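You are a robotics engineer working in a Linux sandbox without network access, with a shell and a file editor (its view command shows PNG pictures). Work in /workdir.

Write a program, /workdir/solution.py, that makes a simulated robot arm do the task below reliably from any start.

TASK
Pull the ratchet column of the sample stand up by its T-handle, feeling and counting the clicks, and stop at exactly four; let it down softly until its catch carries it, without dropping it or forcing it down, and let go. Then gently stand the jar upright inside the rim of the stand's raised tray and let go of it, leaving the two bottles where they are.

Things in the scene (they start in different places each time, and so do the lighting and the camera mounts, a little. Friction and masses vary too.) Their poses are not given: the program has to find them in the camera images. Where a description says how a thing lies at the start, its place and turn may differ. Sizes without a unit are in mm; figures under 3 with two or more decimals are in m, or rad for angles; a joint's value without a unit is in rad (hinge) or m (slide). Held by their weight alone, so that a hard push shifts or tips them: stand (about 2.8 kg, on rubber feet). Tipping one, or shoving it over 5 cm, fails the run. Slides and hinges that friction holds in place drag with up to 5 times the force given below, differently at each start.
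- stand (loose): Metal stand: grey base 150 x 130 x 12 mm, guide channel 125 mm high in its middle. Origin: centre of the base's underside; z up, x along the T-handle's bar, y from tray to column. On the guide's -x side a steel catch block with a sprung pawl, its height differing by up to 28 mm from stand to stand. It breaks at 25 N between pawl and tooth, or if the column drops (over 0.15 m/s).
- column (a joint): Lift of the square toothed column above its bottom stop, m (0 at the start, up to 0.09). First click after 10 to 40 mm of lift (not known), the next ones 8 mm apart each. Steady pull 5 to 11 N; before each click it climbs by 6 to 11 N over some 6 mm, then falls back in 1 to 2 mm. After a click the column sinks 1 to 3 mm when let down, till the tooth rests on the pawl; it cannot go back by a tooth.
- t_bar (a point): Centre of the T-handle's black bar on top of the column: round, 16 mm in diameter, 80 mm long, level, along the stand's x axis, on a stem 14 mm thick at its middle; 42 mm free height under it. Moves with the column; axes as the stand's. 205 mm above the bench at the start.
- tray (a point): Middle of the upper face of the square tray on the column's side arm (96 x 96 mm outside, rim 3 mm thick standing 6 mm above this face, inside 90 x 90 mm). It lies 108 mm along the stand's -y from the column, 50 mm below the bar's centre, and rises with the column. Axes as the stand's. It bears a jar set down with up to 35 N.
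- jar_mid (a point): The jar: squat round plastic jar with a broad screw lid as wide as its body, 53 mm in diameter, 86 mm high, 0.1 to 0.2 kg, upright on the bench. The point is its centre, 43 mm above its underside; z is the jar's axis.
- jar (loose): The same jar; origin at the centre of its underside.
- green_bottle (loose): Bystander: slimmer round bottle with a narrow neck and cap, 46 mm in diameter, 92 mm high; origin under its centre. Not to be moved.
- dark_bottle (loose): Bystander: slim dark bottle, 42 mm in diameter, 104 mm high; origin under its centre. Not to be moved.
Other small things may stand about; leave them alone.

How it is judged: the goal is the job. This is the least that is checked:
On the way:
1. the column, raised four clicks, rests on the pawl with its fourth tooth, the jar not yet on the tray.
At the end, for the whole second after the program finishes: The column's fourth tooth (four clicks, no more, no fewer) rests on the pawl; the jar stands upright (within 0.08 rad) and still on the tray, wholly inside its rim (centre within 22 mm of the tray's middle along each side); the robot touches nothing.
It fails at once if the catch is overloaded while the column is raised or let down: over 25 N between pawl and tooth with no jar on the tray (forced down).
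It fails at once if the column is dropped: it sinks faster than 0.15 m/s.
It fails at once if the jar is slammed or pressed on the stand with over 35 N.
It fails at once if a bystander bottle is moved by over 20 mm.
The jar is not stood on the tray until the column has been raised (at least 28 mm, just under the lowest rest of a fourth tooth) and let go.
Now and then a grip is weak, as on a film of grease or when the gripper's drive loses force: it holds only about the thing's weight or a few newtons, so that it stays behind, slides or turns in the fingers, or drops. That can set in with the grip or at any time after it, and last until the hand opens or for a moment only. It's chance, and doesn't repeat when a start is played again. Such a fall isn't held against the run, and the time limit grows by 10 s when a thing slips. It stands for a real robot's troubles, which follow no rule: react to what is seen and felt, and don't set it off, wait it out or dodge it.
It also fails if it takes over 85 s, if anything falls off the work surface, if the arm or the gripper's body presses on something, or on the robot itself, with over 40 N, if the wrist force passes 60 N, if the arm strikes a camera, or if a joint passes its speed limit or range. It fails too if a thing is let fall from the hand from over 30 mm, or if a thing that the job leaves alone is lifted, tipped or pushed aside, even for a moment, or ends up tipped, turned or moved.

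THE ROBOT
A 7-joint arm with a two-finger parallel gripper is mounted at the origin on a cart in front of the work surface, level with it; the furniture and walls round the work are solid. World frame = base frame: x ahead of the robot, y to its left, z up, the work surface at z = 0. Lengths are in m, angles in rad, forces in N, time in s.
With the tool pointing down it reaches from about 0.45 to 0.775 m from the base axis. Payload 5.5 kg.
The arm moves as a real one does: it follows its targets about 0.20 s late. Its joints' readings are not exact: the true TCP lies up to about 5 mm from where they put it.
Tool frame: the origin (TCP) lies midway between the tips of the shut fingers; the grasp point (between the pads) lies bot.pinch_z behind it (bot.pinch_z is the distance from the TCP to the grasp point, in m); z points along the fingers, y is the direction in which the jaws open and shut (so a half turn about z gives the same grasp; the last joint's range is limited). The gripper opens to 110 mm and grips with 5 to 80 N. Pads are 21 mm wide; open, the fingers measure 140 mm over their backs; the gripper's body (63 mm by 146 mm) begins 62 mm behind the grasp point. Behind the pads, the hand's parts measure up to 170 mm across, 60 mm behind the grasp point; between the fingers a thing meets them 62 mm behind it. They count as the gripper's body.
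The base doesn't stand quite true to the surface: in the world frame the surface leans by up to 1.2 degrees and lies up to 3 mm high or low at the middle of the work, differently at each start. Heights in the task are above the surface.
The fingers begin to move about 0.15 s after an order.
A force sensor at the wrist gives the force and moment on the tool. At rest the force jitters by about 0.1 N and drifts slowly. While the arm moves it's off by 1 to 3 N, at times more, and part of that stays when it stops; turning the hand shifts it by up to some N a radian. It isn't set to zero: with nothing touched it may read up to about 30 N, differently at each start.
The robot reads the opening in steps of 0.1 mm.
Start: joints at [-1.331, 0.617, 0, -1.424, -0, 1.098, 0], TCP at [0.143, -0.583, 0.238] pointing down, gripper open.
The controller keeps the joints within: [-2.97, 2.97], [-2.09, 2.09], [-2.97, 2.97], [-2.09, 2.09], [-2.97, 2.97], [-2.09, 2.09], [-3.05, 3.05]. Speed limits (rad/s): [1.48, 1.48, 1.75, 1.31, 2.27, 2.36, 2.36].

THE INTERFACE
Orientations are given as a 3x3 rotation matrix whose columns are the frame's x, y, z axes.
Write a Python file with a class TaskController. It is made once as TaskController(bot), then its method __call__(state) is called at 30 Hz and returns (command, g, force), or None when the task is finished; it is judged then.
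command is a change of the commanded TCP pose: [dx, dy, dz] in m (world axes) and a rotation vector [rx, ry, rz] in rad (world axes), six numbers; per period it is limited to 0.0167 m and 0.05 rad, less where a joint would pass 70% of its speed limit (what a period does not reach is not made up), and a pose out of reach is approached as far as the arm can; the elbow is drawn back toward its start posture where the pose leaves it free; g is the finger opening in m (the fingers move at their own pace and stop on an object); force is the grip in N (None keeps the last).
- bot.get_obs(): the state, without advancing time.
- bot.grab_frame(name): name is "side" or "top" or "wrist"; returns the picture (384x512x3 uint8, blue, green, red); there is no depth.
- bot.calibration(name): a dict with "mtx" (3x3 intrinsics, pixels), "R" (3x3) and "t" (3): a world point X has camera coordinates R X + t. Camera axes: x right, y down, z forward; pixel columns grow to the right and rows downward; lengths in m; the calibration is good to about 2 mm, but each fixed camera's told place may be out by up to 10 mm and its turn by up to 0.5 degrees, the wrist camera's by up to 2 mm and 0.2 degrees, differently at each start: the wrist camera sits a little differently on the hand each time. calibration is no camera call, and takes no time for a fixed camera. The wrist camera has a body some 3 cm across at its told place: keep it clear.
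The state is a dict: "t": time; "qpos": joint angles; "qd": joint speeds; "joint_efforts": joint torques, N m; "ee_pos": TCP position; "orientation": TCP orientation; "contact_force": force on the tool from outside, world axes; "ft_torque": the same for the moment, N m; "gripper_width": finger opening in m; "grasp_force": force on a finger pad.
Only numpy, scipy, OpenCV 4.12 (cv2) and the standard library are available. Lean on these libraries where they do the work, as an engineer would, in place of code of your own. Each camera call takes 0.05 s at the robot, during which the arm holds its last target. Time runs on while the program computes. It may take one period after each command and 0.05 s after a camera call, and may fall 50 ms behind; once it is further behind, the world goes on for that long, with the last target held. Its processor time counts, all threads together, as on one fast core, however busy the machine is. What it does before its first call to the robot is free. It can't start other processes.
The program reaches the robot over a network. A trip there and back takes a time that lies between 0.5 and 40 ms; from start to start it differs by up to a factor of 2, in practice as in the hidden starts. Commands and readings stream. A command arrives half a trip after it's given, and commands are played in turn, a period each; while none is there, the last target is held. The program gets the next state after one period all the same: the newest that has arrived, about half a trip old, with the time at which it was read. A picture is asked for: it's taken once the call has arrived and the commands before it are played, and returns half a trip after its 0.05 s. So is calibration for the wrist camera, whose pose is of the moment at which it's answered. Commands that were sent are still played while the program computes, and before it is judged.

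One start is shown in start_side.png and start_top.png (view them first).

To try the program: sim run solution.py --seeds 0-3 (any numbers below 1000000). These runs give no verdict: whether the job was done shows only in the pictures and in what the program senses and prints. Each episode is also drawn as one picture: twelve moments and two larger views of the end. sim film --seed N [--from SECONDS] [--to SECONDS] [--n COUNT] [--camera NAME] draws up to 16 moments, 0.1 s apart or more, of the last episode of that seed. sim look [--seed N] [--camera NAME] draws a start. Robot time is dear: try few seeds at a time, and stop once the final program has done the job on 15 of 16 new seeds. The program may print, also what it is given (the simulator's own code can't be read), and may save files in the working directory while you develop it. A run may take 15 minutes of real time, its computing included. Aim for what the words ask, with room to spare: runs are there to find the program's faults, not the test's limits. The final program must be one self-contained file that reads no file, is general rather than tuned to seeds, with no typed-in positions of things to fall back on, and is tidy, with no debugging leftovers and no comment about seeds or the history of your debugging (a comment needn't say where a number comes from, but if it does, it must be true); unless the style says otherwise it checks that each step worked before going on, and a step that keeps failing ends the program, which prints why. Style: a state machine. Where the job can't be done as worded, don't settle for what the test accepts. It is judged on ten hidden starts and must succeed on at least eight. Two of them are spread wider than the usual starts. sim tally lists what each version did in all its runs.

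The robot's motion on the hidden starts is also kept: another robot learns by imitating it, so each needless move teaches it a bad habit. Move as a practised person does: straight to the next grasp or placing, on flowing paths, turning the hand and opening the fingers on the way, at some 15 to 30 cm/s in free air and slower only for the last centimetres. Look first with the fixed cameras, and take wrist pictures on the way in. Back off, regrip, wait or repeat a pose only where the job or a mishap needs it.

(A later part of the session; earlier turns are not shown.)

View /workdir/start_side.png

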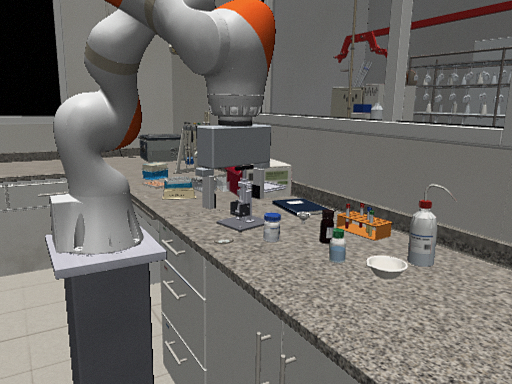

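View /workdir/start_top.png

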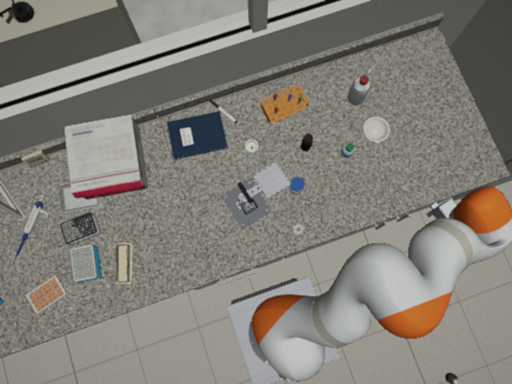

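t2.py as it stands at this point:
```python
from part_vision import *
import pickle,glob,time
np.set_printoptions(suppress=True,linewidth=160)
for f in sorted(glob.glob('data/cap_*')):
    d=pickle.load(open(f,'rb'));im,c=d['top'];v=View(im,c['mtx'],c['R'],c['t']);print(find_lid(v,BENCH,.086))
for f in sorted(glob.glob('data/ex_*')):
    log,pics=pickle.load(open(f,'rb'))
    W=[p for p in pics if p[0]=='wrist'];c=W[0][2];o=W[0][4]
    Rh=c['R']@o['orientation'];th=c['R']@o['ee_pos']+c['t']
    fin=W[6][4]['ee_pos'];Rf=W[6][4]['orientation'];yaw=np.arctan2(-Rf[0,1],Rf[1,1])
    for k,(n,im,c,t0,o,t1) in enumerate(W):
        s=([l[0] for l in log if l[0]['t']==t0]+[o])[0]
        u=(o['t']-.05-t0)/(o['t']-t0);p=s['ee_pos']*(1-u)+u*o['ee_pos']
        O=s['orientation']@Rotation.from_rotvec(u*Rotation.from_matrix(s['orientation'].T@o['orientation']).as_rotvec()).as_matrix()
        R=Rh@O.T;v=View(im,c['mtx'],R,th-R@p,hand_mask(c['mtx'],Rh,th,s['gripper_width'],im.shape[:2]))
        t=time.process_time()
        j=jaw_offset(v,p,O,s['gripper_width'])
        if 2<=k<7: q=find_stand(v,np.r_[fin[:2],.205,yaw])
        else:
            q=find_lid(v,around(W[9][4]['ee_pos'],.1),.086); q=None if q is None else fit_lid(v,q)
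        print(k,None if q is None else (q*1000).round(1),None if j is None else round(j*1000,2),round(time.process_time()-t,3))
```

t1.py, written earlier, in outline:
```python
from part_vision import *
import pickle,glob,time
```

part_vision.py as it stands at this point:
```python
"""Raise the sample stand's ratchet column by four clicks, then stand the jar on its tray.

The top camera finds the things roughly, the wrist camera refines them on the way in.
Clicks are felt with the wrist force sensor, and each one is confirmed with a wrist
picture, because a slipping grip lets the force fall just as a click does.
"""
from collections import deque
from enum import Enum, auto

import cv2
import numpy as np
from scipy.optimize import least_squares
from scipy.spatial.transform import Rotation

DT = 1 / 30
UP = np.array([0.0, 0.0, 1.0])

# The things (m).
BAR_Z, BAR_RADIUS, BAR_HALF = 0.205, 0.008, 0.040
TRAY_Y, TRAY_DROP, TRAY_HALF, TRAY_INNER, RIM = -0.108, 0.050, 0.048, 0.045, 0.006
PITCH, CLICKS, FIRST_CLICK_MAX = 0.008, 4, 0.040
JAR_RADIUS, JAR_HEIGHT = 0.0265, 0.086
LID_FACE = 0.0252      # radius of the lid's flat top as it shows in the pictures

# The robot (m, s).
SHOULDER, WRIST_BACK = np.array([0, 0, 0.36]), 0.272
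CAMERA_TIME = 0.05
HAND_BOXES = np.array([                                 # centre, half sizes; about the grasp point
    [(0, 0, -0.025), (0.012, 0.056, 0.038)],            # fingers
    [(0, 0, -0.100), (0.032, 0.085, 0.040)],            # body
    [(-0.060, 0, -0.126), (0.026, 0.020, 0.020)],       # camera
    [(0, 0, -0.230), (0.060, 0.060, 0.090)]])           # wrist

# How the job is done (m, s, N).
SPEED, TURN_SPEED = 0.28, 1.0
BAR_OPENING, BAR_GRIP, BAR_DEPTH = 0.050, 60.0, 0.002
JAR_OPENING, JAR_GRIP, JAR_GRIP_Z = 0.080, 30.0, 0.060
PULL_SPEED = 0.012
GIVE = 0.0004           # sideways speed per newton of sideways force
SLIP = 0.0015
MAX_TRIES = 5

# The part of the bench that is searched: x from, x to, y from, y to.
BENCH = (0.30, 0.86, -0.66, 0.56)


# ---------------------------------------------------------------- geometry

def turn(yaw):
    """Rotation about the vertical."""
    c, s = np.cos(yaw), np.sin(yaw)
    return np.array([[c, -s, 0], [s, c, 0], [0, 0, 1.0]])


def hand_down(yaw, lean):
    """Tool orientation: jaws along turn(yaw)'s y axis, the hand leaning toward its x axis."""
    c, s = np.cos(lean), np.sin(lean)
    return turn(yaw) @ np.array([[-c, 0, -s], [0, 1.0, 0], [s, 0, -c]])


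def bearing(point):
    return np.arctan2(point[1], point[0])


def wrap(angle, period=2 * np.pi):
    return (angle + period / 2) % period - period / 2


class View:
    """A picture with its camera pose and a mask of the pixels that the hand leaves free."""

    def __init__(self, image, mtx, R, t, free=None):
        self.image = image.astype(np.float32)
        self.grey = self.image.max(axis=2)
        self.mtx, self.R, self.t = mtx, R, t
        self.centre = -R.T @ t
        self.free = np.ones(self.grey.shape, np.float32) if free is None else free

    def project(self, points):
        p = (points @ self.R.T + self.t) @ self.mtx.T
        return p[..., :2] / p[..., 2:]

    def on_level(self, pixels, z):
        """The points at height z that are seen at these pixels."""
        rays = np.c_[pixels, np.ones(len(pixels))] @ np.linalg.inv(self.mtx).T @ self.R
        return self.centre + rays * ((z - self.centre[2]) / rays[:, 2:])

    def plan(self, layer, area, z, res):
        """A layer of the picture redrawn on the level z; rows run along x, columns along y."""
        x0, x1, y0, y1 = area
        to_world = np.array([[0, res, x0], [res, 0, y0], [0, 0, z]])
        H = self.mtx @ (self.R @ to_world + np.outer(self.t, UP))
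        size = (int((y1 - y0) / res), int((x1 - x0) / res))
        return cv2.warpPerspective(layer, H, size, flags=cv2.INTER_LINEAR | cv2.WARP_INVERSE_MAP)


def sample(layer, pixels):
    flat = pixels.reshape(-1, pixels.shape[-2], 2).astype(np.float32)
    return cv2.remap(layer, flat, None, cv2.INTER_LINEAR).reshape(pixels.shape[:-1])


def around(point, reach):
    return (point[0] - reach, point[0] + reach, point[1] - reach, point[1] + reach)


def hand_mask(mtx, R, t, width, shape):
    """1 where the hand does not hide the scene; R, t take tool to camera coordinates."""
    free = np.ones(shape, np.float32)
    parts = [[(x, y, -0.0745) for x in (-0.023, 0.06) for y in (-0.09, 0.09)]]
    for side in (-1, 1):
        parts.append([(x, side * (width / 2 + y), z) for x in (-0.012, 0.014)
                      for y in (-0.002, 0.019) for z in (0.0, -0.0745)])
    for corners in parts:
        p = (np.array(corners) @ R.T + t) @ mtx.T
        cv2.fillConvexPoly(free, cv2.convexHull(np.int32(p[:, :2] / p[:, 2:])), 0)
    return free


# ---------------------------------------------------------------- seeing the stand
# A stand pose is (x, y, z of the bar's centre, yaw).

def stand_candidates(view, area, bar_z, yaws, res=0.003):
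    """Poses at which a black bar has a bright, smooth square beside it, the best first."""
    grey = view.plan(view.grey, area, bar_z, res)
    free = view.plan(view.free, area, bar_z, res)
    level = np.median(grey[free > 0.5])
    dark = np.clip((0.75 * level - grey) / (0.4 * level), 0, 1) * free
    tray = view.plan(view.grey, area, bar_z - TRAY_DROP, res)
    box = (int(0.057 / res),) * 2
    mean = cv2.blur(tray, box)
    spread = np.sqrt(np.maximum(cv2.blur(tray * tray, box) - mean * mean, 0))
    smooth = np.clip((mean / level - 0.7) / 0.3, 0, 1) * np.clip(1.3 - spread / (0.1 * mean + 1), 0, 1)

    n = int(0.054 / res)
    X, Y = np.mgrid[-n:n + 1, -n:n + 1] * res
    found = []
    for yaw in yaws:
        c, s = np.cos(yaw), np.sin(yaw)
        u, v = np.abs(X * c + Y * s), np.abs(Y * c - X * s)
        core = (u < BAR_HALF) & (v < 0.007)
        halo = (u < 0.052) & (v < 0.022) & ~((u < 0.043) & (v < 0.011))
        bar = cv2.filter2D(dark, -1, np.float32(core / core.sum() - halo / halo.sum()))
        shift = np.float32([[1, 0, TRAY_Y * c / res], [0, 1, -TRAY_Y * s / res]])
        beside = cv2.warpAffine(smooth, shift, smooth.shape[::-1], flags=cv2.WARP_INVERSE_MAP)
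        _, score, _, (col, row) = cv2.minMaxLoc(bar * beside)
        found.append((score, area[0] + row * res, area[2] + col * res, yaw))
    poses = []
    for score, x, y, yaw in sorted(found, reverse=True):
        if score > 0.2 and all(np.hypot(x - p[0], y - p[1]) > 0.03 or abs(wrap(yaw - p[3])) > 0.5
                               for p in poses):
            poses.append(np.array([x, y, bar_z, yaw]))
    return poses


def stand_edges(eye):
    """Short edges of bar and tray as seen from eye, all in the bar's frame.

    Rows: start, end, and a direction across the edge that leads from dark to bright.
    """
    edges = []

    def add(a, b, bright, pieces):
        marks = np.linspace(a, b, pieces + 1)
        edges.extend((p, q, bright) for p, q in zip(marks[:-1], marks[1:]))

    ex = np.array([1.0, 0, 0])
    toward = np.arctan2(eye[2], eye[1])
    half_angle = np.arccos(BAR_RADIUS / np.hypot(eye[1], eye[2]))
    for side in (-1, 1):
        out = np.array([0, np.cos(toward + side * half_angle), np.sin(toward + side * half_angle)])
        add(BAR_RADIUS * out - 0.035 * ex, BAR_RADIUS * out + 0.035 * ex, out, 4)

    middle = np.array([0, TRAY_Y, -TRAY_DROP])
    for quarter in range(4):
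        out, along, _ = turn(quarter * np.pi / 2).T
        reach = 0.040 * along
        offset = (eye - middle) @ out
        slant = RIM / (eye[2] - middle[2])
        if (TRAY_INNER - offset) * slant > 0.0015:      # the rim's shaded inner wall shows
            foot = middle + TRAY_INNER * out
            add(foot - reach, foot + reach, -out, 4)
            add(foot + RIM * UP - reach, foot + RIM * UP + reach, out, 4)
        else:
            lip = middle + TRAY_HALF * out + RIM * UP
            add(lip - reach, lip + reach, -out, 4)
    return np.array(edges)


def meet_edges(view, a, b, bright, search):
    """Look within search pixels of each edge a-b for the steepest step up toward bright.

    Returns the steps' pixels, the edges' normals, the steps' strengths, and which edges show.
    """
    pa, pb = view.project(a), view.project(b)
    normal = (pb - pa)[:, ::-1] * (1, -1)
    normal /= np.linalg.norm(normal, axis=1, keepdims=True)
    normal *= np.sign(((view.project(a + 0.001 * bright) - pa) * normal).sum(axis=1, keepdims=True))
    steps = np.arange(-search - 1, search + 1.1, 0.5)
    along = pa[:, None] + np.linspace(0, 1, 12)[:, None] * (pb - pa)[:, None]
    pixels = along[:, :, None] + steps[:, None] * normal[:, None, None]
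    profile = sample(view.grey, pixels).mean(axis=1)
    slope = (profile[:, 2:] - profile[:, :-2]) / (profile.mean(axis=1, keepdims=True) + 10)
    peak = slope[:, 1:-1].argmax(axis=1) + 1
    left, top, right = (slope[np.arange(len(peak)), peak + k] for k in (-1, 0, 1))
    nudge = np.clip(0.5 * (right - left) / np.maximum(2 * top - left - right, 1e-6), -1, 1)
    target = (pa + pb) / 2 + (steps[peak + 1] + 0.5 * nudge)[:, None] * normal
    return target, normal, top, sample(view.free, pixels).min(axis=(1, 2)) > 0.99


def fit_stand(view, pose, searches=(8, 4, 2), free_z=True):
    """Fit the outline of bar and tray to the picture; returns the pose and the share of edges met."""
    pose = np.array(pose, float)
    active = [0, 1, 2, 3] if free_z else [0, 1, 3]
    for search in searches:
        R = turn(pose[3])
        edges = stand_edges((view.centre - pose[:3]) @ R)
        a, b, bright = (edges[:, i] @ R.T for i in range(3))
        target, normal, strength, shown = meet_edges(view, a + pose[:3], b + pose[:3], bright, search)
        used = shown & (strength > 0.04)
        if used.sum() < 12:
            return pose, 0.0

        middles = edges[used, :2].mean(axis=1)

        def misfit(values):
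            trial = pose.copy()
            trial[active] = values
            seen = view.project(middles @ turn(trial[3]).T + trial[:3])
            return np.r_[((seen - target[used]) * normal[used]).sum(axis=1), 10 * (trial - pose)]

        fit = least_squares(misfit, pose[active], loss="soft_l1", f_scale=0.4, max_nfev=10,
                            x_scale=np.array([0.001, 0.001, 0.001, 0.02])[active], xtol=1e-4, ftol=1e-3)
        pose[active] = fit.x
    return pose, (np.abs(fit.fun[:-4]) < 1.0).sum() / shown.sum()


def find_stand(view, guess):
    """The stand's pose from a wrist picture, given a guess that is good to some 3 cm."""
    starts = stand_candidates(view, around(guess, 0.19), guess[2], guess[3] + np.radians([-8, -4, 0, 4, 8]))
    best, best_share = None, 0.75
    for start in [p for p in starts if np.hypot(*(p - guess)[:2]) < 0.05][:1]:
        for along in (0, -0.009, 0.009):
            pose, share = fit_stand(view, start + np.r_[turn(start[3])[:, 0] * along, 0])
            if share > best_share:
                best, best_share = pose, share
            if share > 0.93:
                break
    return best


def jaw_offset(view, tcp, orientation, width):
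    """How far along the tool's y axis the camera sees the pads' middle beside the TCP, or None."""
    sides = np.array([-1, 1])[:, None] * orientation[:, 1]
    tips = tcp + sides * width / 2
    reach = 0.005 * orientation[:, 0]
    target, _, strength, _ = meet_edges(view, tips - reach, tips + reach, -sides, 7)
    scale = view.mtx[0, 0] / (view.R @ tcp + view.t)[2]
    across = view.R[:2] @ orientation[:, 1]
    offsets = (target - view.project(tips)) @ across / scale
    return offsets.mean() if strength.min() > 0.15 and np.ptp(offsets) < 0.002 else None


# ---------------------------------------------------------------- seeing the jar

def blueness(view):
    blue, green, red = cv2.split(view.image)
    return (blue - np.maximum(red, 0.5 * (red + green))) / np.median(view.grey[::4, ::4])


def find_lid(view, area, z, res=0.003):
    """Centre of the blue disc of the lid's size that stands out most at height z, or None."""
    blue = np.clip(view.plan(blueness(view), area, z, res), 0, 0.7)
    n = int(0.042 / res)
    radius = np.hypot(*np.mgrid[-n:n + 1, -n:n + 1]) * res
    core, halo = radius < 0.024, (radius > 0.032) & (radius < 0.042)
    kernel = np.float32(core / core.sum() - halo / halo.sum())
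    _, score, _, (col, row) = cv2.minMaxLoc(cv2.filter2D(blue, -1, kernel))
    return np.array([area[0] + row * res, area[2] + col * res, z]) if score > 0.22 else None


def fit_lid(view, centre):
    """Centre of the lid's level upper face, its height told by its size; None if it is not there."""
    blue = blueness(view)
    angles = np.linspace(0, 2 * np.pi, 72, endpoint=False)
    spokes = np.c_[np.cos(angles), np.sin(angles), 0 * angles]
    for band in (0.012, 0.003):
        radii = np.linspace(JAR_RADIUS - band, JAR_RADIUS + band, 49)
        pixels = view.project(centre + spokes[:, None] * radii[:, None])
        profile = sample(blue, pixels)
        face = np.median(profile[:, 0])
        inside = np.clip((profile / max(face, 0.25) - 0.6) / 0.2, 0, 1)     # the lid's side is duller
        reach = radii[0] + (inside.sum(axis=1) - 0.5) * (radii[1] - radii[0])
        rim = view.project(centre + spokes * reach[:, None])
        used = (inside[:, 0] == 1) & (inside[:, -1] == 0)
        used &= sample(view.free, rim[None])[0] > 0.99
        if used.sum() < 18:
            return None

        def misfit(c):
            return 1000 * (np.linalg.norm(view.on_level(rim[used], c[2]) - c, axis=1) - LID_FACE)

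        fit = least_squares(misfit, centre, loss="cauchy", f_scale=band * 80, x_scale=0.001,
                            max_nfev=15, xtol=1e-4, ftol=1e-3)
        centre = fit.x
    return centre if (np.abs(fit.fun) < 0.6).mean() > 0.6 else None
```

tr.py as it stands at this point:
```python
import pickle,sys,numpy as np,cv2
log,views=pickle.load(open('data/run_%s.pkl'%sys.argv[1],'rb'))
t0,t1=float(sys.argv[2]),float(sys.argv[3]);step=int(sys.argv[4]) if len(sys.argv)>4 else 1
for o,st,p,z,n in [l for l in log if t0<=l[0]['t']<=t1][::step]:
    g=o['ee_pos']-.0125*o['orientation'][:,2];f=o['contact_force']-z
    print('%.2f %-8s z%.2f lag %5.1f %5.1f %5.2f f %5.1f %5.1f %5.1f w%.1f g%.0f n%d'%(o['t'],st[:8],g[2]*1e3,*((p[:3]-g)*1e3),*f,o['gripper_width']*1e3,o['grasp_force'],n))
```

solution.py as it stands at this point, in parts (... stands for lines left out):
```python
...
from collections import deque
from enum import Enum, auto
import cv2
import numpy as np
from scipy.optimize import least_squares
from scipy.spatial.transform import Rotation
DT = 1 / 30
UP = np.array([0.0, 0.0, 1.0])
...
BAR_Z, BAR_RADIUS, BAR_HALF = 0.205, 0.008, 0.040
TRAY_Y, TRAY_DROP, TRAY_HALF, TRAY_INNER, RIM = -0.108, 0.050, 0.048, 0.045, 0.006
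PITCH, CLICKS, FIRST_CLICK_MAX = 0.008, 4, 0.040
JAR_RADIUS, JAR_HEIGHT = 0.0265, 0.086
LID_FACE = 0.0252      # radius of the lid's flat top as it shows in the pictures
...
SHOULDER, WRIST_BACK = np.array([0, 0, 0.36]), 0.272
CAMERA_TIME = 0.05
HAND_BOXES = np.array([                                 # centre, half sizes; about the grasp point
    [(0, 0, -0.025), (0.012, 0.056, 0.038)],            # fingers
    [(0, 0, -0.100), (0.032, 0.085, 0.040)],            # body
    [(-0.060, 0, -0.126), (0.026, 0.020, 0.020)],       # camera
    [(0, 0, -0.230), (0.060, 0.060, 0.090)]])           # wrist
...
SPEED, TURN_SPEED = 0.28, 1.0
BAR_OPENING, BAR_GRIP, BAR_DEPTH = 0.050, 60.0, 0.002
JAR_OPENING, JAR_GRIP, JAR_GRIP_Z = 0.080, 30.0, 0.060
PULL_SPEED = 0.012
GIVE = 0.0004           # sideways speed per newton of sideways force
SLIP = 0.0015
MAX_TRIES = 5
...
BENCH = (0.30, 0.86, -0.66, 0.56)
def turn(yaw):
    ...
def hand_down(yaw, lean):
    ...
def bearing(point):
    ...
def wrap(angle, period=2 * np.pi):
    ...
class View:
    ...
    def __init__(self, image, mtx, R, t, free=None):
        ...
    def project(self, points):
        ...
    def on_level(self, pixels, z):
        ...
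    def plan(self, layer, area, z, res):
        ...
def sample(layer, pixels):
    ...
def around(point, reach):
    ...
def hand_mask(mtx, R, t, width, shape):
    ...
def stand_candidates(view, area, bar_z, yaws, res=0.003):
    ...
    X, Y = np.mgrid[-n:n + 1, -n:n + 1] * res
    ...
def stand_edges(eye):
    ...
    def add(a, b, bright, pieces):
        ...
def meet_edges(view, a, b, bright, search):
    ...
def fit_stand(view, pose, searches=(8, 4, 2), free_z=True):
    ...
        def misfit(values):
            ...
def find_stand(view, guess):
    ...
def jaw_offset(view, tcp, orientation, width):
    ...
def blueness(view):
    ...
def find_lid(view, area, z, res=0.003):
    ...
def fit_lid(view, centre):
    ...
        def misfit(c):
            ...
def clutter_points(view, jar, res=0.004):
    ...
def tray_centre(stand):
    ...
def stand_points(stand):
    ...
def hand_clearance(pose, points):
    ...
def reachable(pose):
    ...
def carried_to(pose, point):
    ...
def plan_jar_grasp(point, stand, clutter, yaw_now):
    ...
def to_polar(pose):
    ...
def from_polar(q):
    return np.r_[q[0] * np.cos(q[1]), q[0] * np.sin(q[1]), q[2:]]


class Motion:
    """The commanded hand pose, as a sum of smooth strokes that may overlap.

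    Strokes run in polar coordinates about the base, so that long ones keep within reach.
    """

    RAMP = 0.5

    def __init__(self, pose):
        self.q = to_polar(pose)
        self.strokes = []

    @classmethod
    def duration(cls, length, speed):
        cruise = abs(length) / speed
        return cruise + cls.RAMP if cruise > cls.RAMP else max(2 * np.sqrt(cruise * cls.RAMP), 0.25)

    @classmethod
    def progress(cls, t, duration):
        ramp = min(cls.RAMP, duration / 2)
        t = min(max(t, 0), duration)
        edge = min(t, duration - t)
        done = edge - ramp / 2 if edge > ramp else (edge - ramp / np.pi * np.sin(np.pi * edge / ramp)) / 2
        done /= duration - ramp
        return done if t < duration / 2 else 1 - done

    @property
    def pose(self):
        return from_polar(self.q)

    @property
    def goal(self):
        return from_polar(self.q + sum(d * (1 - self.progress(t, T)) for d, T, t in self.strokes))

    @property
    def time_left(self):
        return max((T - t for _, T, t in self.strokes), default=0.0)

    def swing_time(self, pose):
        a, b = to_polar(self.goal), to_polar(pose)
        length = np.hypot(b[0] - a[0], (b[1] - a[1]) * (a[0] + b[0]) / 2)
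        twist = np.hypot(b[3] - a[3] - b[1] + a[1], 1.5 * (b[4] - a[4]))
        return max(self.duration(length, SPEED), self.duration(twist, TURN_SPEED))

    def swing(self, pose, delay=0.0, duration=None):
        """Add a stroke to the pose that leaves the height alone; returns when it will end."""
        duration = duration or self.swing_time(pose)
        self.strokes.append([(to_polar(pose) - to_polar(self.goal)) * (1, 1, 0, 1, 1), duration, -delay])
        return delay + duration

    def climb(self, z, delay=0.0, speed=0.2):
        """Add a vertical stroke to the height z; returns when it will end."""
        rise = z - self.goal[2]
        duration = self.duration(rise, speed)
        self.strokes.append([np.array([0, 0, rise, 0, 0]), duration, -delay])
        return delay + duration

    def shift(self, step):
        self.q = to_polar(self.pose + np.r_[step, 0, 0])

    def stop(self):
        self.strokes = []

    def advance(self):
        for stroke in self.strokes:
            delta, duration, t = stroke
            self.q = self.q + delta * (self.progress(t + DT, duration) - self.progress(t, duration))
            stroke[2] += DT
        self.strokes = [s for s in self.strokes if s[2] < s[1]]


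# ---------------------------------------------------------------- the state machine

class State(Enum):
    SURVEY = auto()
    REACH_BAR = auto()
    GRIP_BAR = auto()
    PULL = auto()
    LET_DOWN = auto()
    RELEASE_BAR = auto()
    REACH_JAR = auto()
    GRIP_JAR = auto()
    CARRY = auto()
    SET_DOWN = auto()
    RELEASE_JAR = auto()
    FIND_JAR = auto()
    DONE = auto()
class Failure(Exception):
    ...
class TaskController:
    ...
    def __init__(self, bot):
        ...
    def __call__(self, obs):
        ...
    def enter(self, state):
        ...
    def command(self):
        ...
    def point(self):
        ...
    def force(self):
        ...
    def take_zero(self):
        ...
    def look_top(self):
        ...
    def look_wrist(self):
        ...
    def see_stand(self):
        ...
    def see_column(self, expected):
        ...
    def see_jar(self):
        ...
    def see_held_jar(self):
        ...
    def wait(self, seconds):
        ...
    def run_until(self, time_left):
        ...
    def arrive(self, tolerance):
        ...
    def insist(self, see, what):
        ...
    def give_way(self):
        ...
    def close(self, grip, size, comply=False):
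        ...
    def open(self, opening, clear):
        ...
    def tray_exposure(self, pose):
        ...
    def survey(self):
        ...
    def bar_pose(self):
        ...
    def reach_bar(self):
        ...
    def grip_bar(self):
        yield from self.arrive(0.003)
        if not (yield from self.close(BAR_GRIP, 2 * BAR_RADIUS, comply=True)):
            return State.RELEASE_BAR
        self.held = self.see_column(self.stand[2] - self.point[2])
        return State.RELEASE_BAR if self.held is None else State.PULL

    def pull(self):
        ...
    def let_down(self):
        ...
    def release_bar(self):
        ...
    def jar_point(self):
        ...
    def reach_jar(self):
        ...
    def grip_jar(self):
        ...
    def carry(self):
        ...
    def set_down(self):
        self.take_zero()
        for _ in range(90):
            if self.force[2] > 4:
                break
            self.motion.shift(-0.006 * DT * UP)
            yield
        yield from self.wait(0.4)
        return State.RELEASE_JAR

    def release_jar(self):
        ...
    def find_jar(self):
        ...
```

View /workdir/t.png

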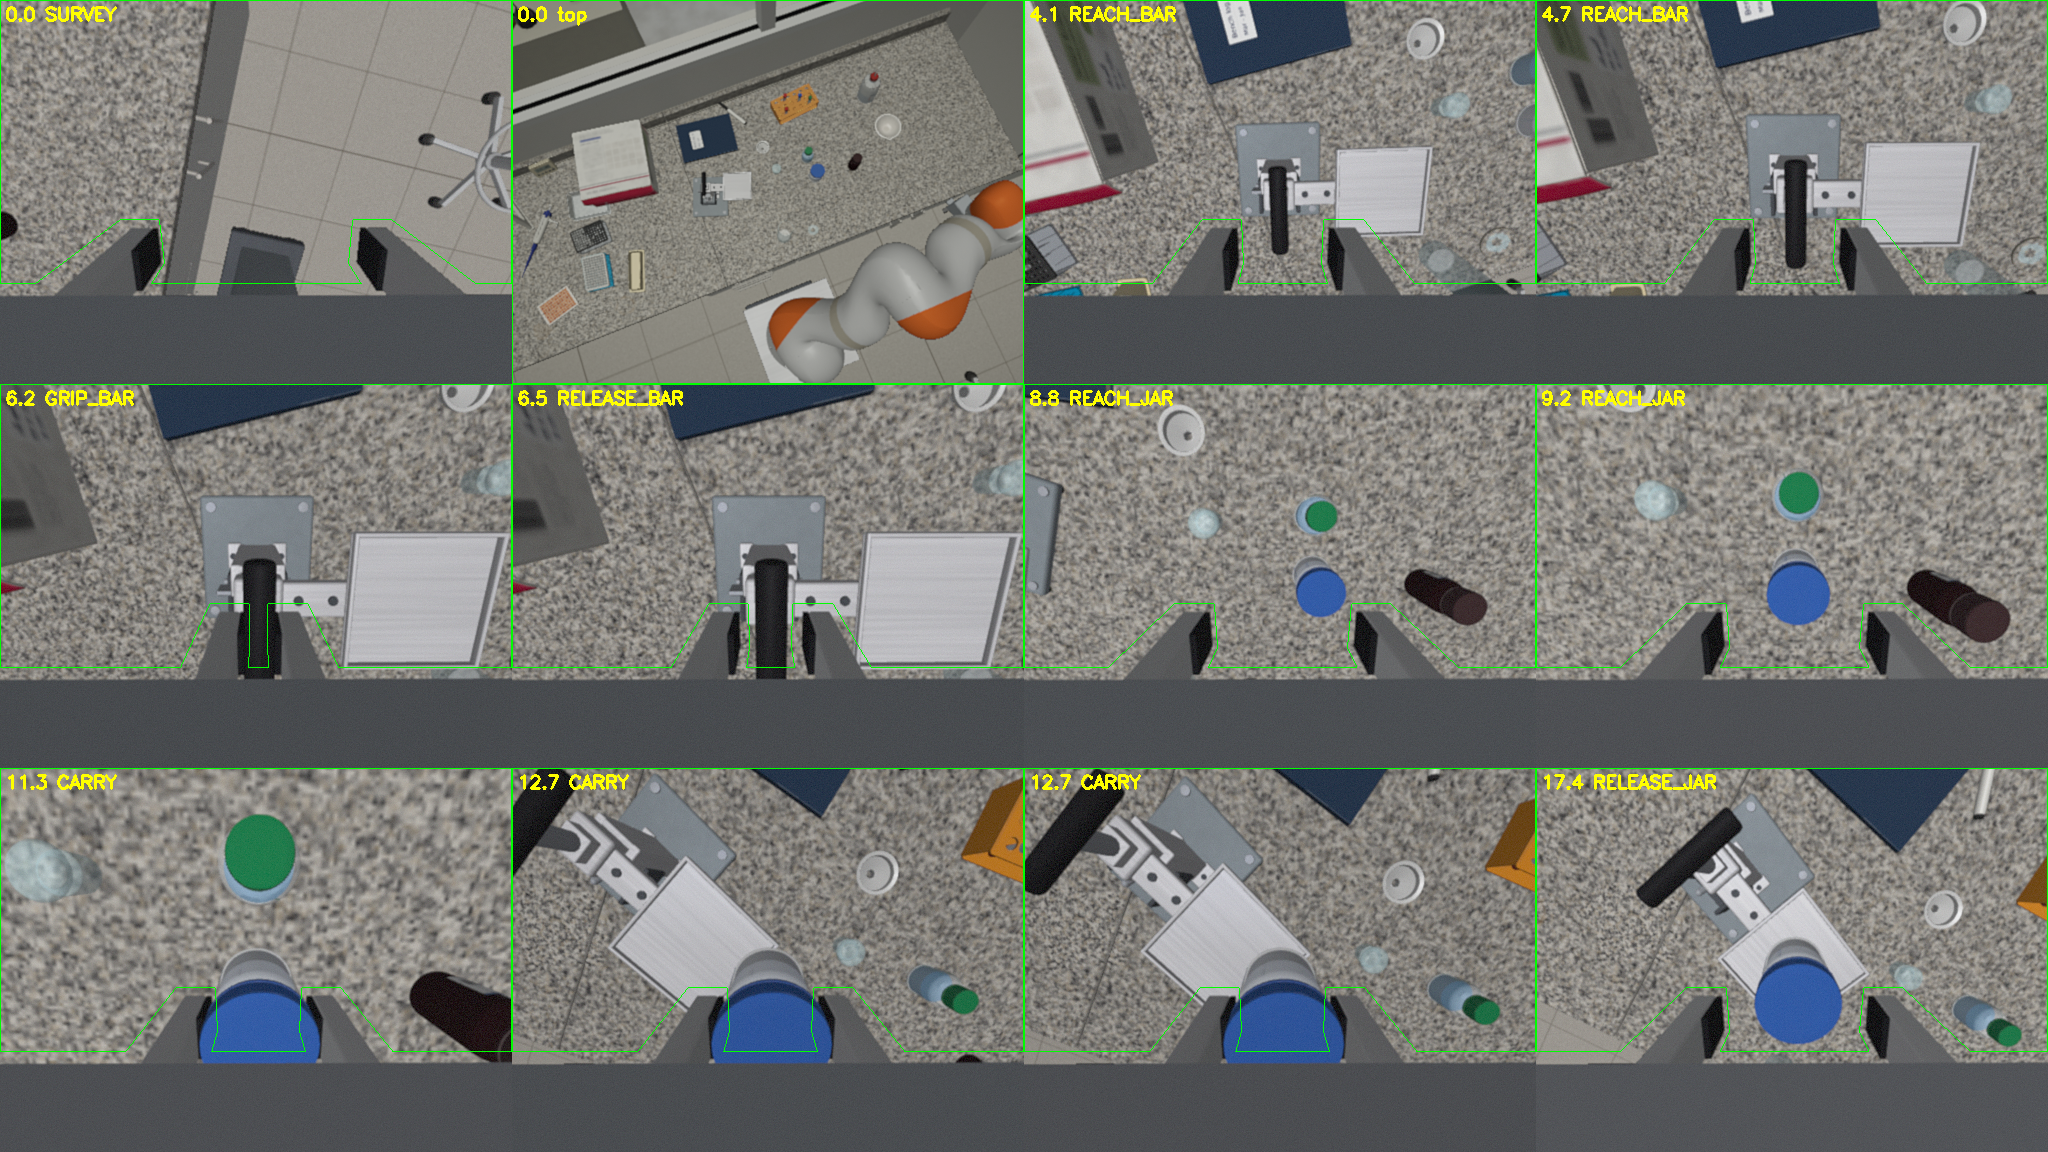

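```bash
cd /workdir; python3 - <<'E'
s=open('part_vision.py').read()
s=s.replace('''def hand_mask(mtx, R, t, width, shape):
    """1 where the hand does not hide the scene; R, t take tool to camera coordinates."""''','''def hand_mask(mtx, R, t, width, shape):
    """1 where the hand does not hide the scene; R, t take tool to camera coordinates.

    With width None the fingers are left out, as for a thing that lies between them.
    """''').replace("    for side in (-1, 1):\n        parts.append","    for side in () if width is None else (-1, 1):\n        parts.append").replace("(-0.023, 0.06)","(-0.022, 0.06)")
s=s.replace("LID_FACE = 0.0252      # radius of the lid's flat top as it shows in the pictures","LID_FACE = 0.0258       # radius of the lid's flat top")
s=s.replace('''            return 1000 * (np.linalg.norm(view.on_level(rim[used], c[2]) - c, axis=1) - JAR_RADIUS)''','XX')
s=s.replace('''        def misfit(c):
            return 1000 * (np.linalg.norm(view.on_level(rim[used], c[2]) - c, axis=1) - LID_FACE)''','''        blur = 0.5 * np.linalg.norm(centre - view.centre) / view.mtx[0, 0]      # half a pixel

        def misfit(c):
            return 1000 * (np.linalg.norm(view.on_level(rim[used], c[2]) - c, axis=1) + blur - LID_FACE)''')
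open('part_vision.py','w').write(s)
E
python3 t2.py | tail -30 | grep -E '^[1789] '
cat > t3.py <<'E'
from part_vision import *
from t1 import draw
import pickle,glob,time
np.set_printoptions(suppress=True,linewidth=160)
O=[]
for f,st0 in(('220031431',[.577,.1205,.2075,-.33]),('220027507',[.5412,.098,.2025,.327])):
    log,views=pickle.load(open('data/run_%s.pkl'%f,'rb'))
    for t,st,im,mtx,R,tt,free,p in views:
        v=View(im,mtx,R,tt,np.float32(free))
        if st in('GRIP_BAR','PULL','RELEASE_BAR'):
            for se in((8,4,2),(4,2),(3,2,2)):
                q,sh=fit_stand(v,np.r_[st0[:2],p[2]+.002,st0[3]],se);print(st,se,((q-np.r_[p,0])*1e3).round(2),round(sh,2),end='  ')
            print()
            if st=='GRIP_BAR':O.append(draw(v,q))
        if st=='CARRY':
            v.free[:]=1;v.free[288:]=0
            for dz in(0,.01,.02):
                q=fit_lid(v,p+(.025+dz)*UP);print(st,None if q is None else ((q-p)*1e3).round(2),end=' ')
            print()
        if st in('REACH_JAR','RELEASE_JAR'):
            q=find_lid(v,around(p,.1),.086 if st=='REACH_JAR' else p[2]-.03);print(st,(fit_lid(v,q)*1e3).round(1))
cv2.imwrite('t.png',np.hstack(O))
E
python3 t3.py
```

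View /workdir/t.png

```text
1 [ 510.4 -271.    90.2] -1.35 0.016
7 [ 508.6 -272.1   89.1] -1.36 0.01
8 [ 506.4 -272.8   88. ] -1.39 0.008
9 [ 506.3 -272.7   86.9] -1.34 0.012
1 [ 574.4 -176.4   87.3] 0.63 0.008
7 [ 574.6 -176.8   87.3] 0.63 0.006
8 [ 573.4 -177.9   85.7] 0.63 0.006
9 [ 573.7 -177.6   85.5] 0.63 0.006
1 [ 600.5 -241.2   90.9] -1.07 0.007
7 [ 599.2 -250.6   87.4] -1.11 0.006
8 [ 597.4 -250.2   82.9] -1.08 0.006
9 [ 597.5 -249.8   83.9] -1.08 0.006
GRIP_BAR (8, 4, 2) [  -0.17    0.47    3.02 -325.33] 0.8  GRIP_BAR (4, 2) [  -0.14    0.46    3.01 -325.74] 0.8  GRIP_BAR (3, 2, 2) [  -0.15    0.48    3.03 -325.49] 0.8  
RELEASE_BAR (8, 4, 2) [   0.18   -0.02    2.41 -330.16] 0.91  RELEASE_BAR (4, 2) [   0.11   -0.01    2.4  -329.67] 0.91  RELEASE_BAR (3, 2, 2) [   0.09   -0.      2.4  -329.53] 0.91  
REACH_JAR [ 507.4 -271.3   87.1]
REACH_JAR [ 506.5 -271.6   86.5]
CARRY [-0.29 -0.23 24.41] CARRY None CARRY [ 3.41 -0.03 20.42] 
CARRY [-0.19 -0.3  24.32] CARRY [ 1.95  0.86 16.43] CARRY [ 1.76  0.85 15.89] 
CARRY [-0.17 -0.3  24.3 ] CARRY [ 3.07  1.47 20.35] CARRY [ 3.08  1.44 20.36] 
RELEASE_JAR [542.1  16.  243.9]
GRIP_BAR (8, 4, 2) [ -0.64   0.15   2.63 332.53] 0.9  GRIP_BAR (4, 2) [ -0.63   0.15   2.63 332.42] 0.9  GRIP_BAR (3, 2, 2) [ -0.64   0.14   2.63 332.43] 0.9  
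PULL (8, 4, 2) [ -0.65   0.14   2.65 332.8 ] 0.9  PULL (4, 2) [ -0.65   0.15   2.65 332.73] 0.9  PULL (3, 2, 2) [ -0.66   0.13   2.65 332.87] 0.9  
PULL (8, 4, 2) [ -0.7    0.12   2.66 333.06] 0.9  PULL (4, 2) [ -0.7    0.12   2.66 333.05] 0.9  PULL (3, 2, 2) [ -0.7    0.12   2.66 332.99] 0.9  
PULL (8, 4, 2) [ -0.67   0.13   2.67 332.79] 0.9  PULL (4, 2) [ -0.66   0.12   2.65 332.68] 0.9  PULL (3, 2, 2) [ -0.66   0.13   2.67 332.63] 0.9  
PULL (8, 4, 2) [ -0.67   0.11   2.66 332.84] 0.9  PULL (4, 2) [ -0.68   0.1    2.66 332.92] 0.9  PULL (3, 2, 2) [ -0.67   0.11   2.66 332.87] 0.9  
PULL (8, 4, 2) [ -0.67   0.12   2.66 332.83] 0.9  PULL (4, 2) [ -0.68   0.12   2.66 332.85] 0.9  PULL (3, 2, 2) [ -0.67   0.12   2.65 332.78] 0.9  
RELEASE_BAR (8, 4, 2) [ -0.23  -0.09   2.79 327.12] 0.86  RELEASE_BAR (4, 2) [ -0.19  -0.07   2.79 326.95] 0.77  RELEASE_BAR (3, 2, 2) [ -0.12  -0.02   2.82 326.34] 0.86  
REACH_JAR [ 573.6 -178.    84.7]
REACH_JAR [ 573.1 -178.6   85.2]
CARRY [-0.08  0.77 22.6 ] CARRY [ 1.37 -2.46 19.18] CARRY [ 1.24 -2.26 18.54] 
CARRY [-0.25  0.8  22.4 ] CARRY [ 1.7  -1.94 18.48] CARRY [ 1.76 -1.94 18.5 ] 
CARRY [-0.24  0.72 22.52] CARRY None CARRY None 
RELEASE_JAR [575.7  -4.4 281.9]
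```

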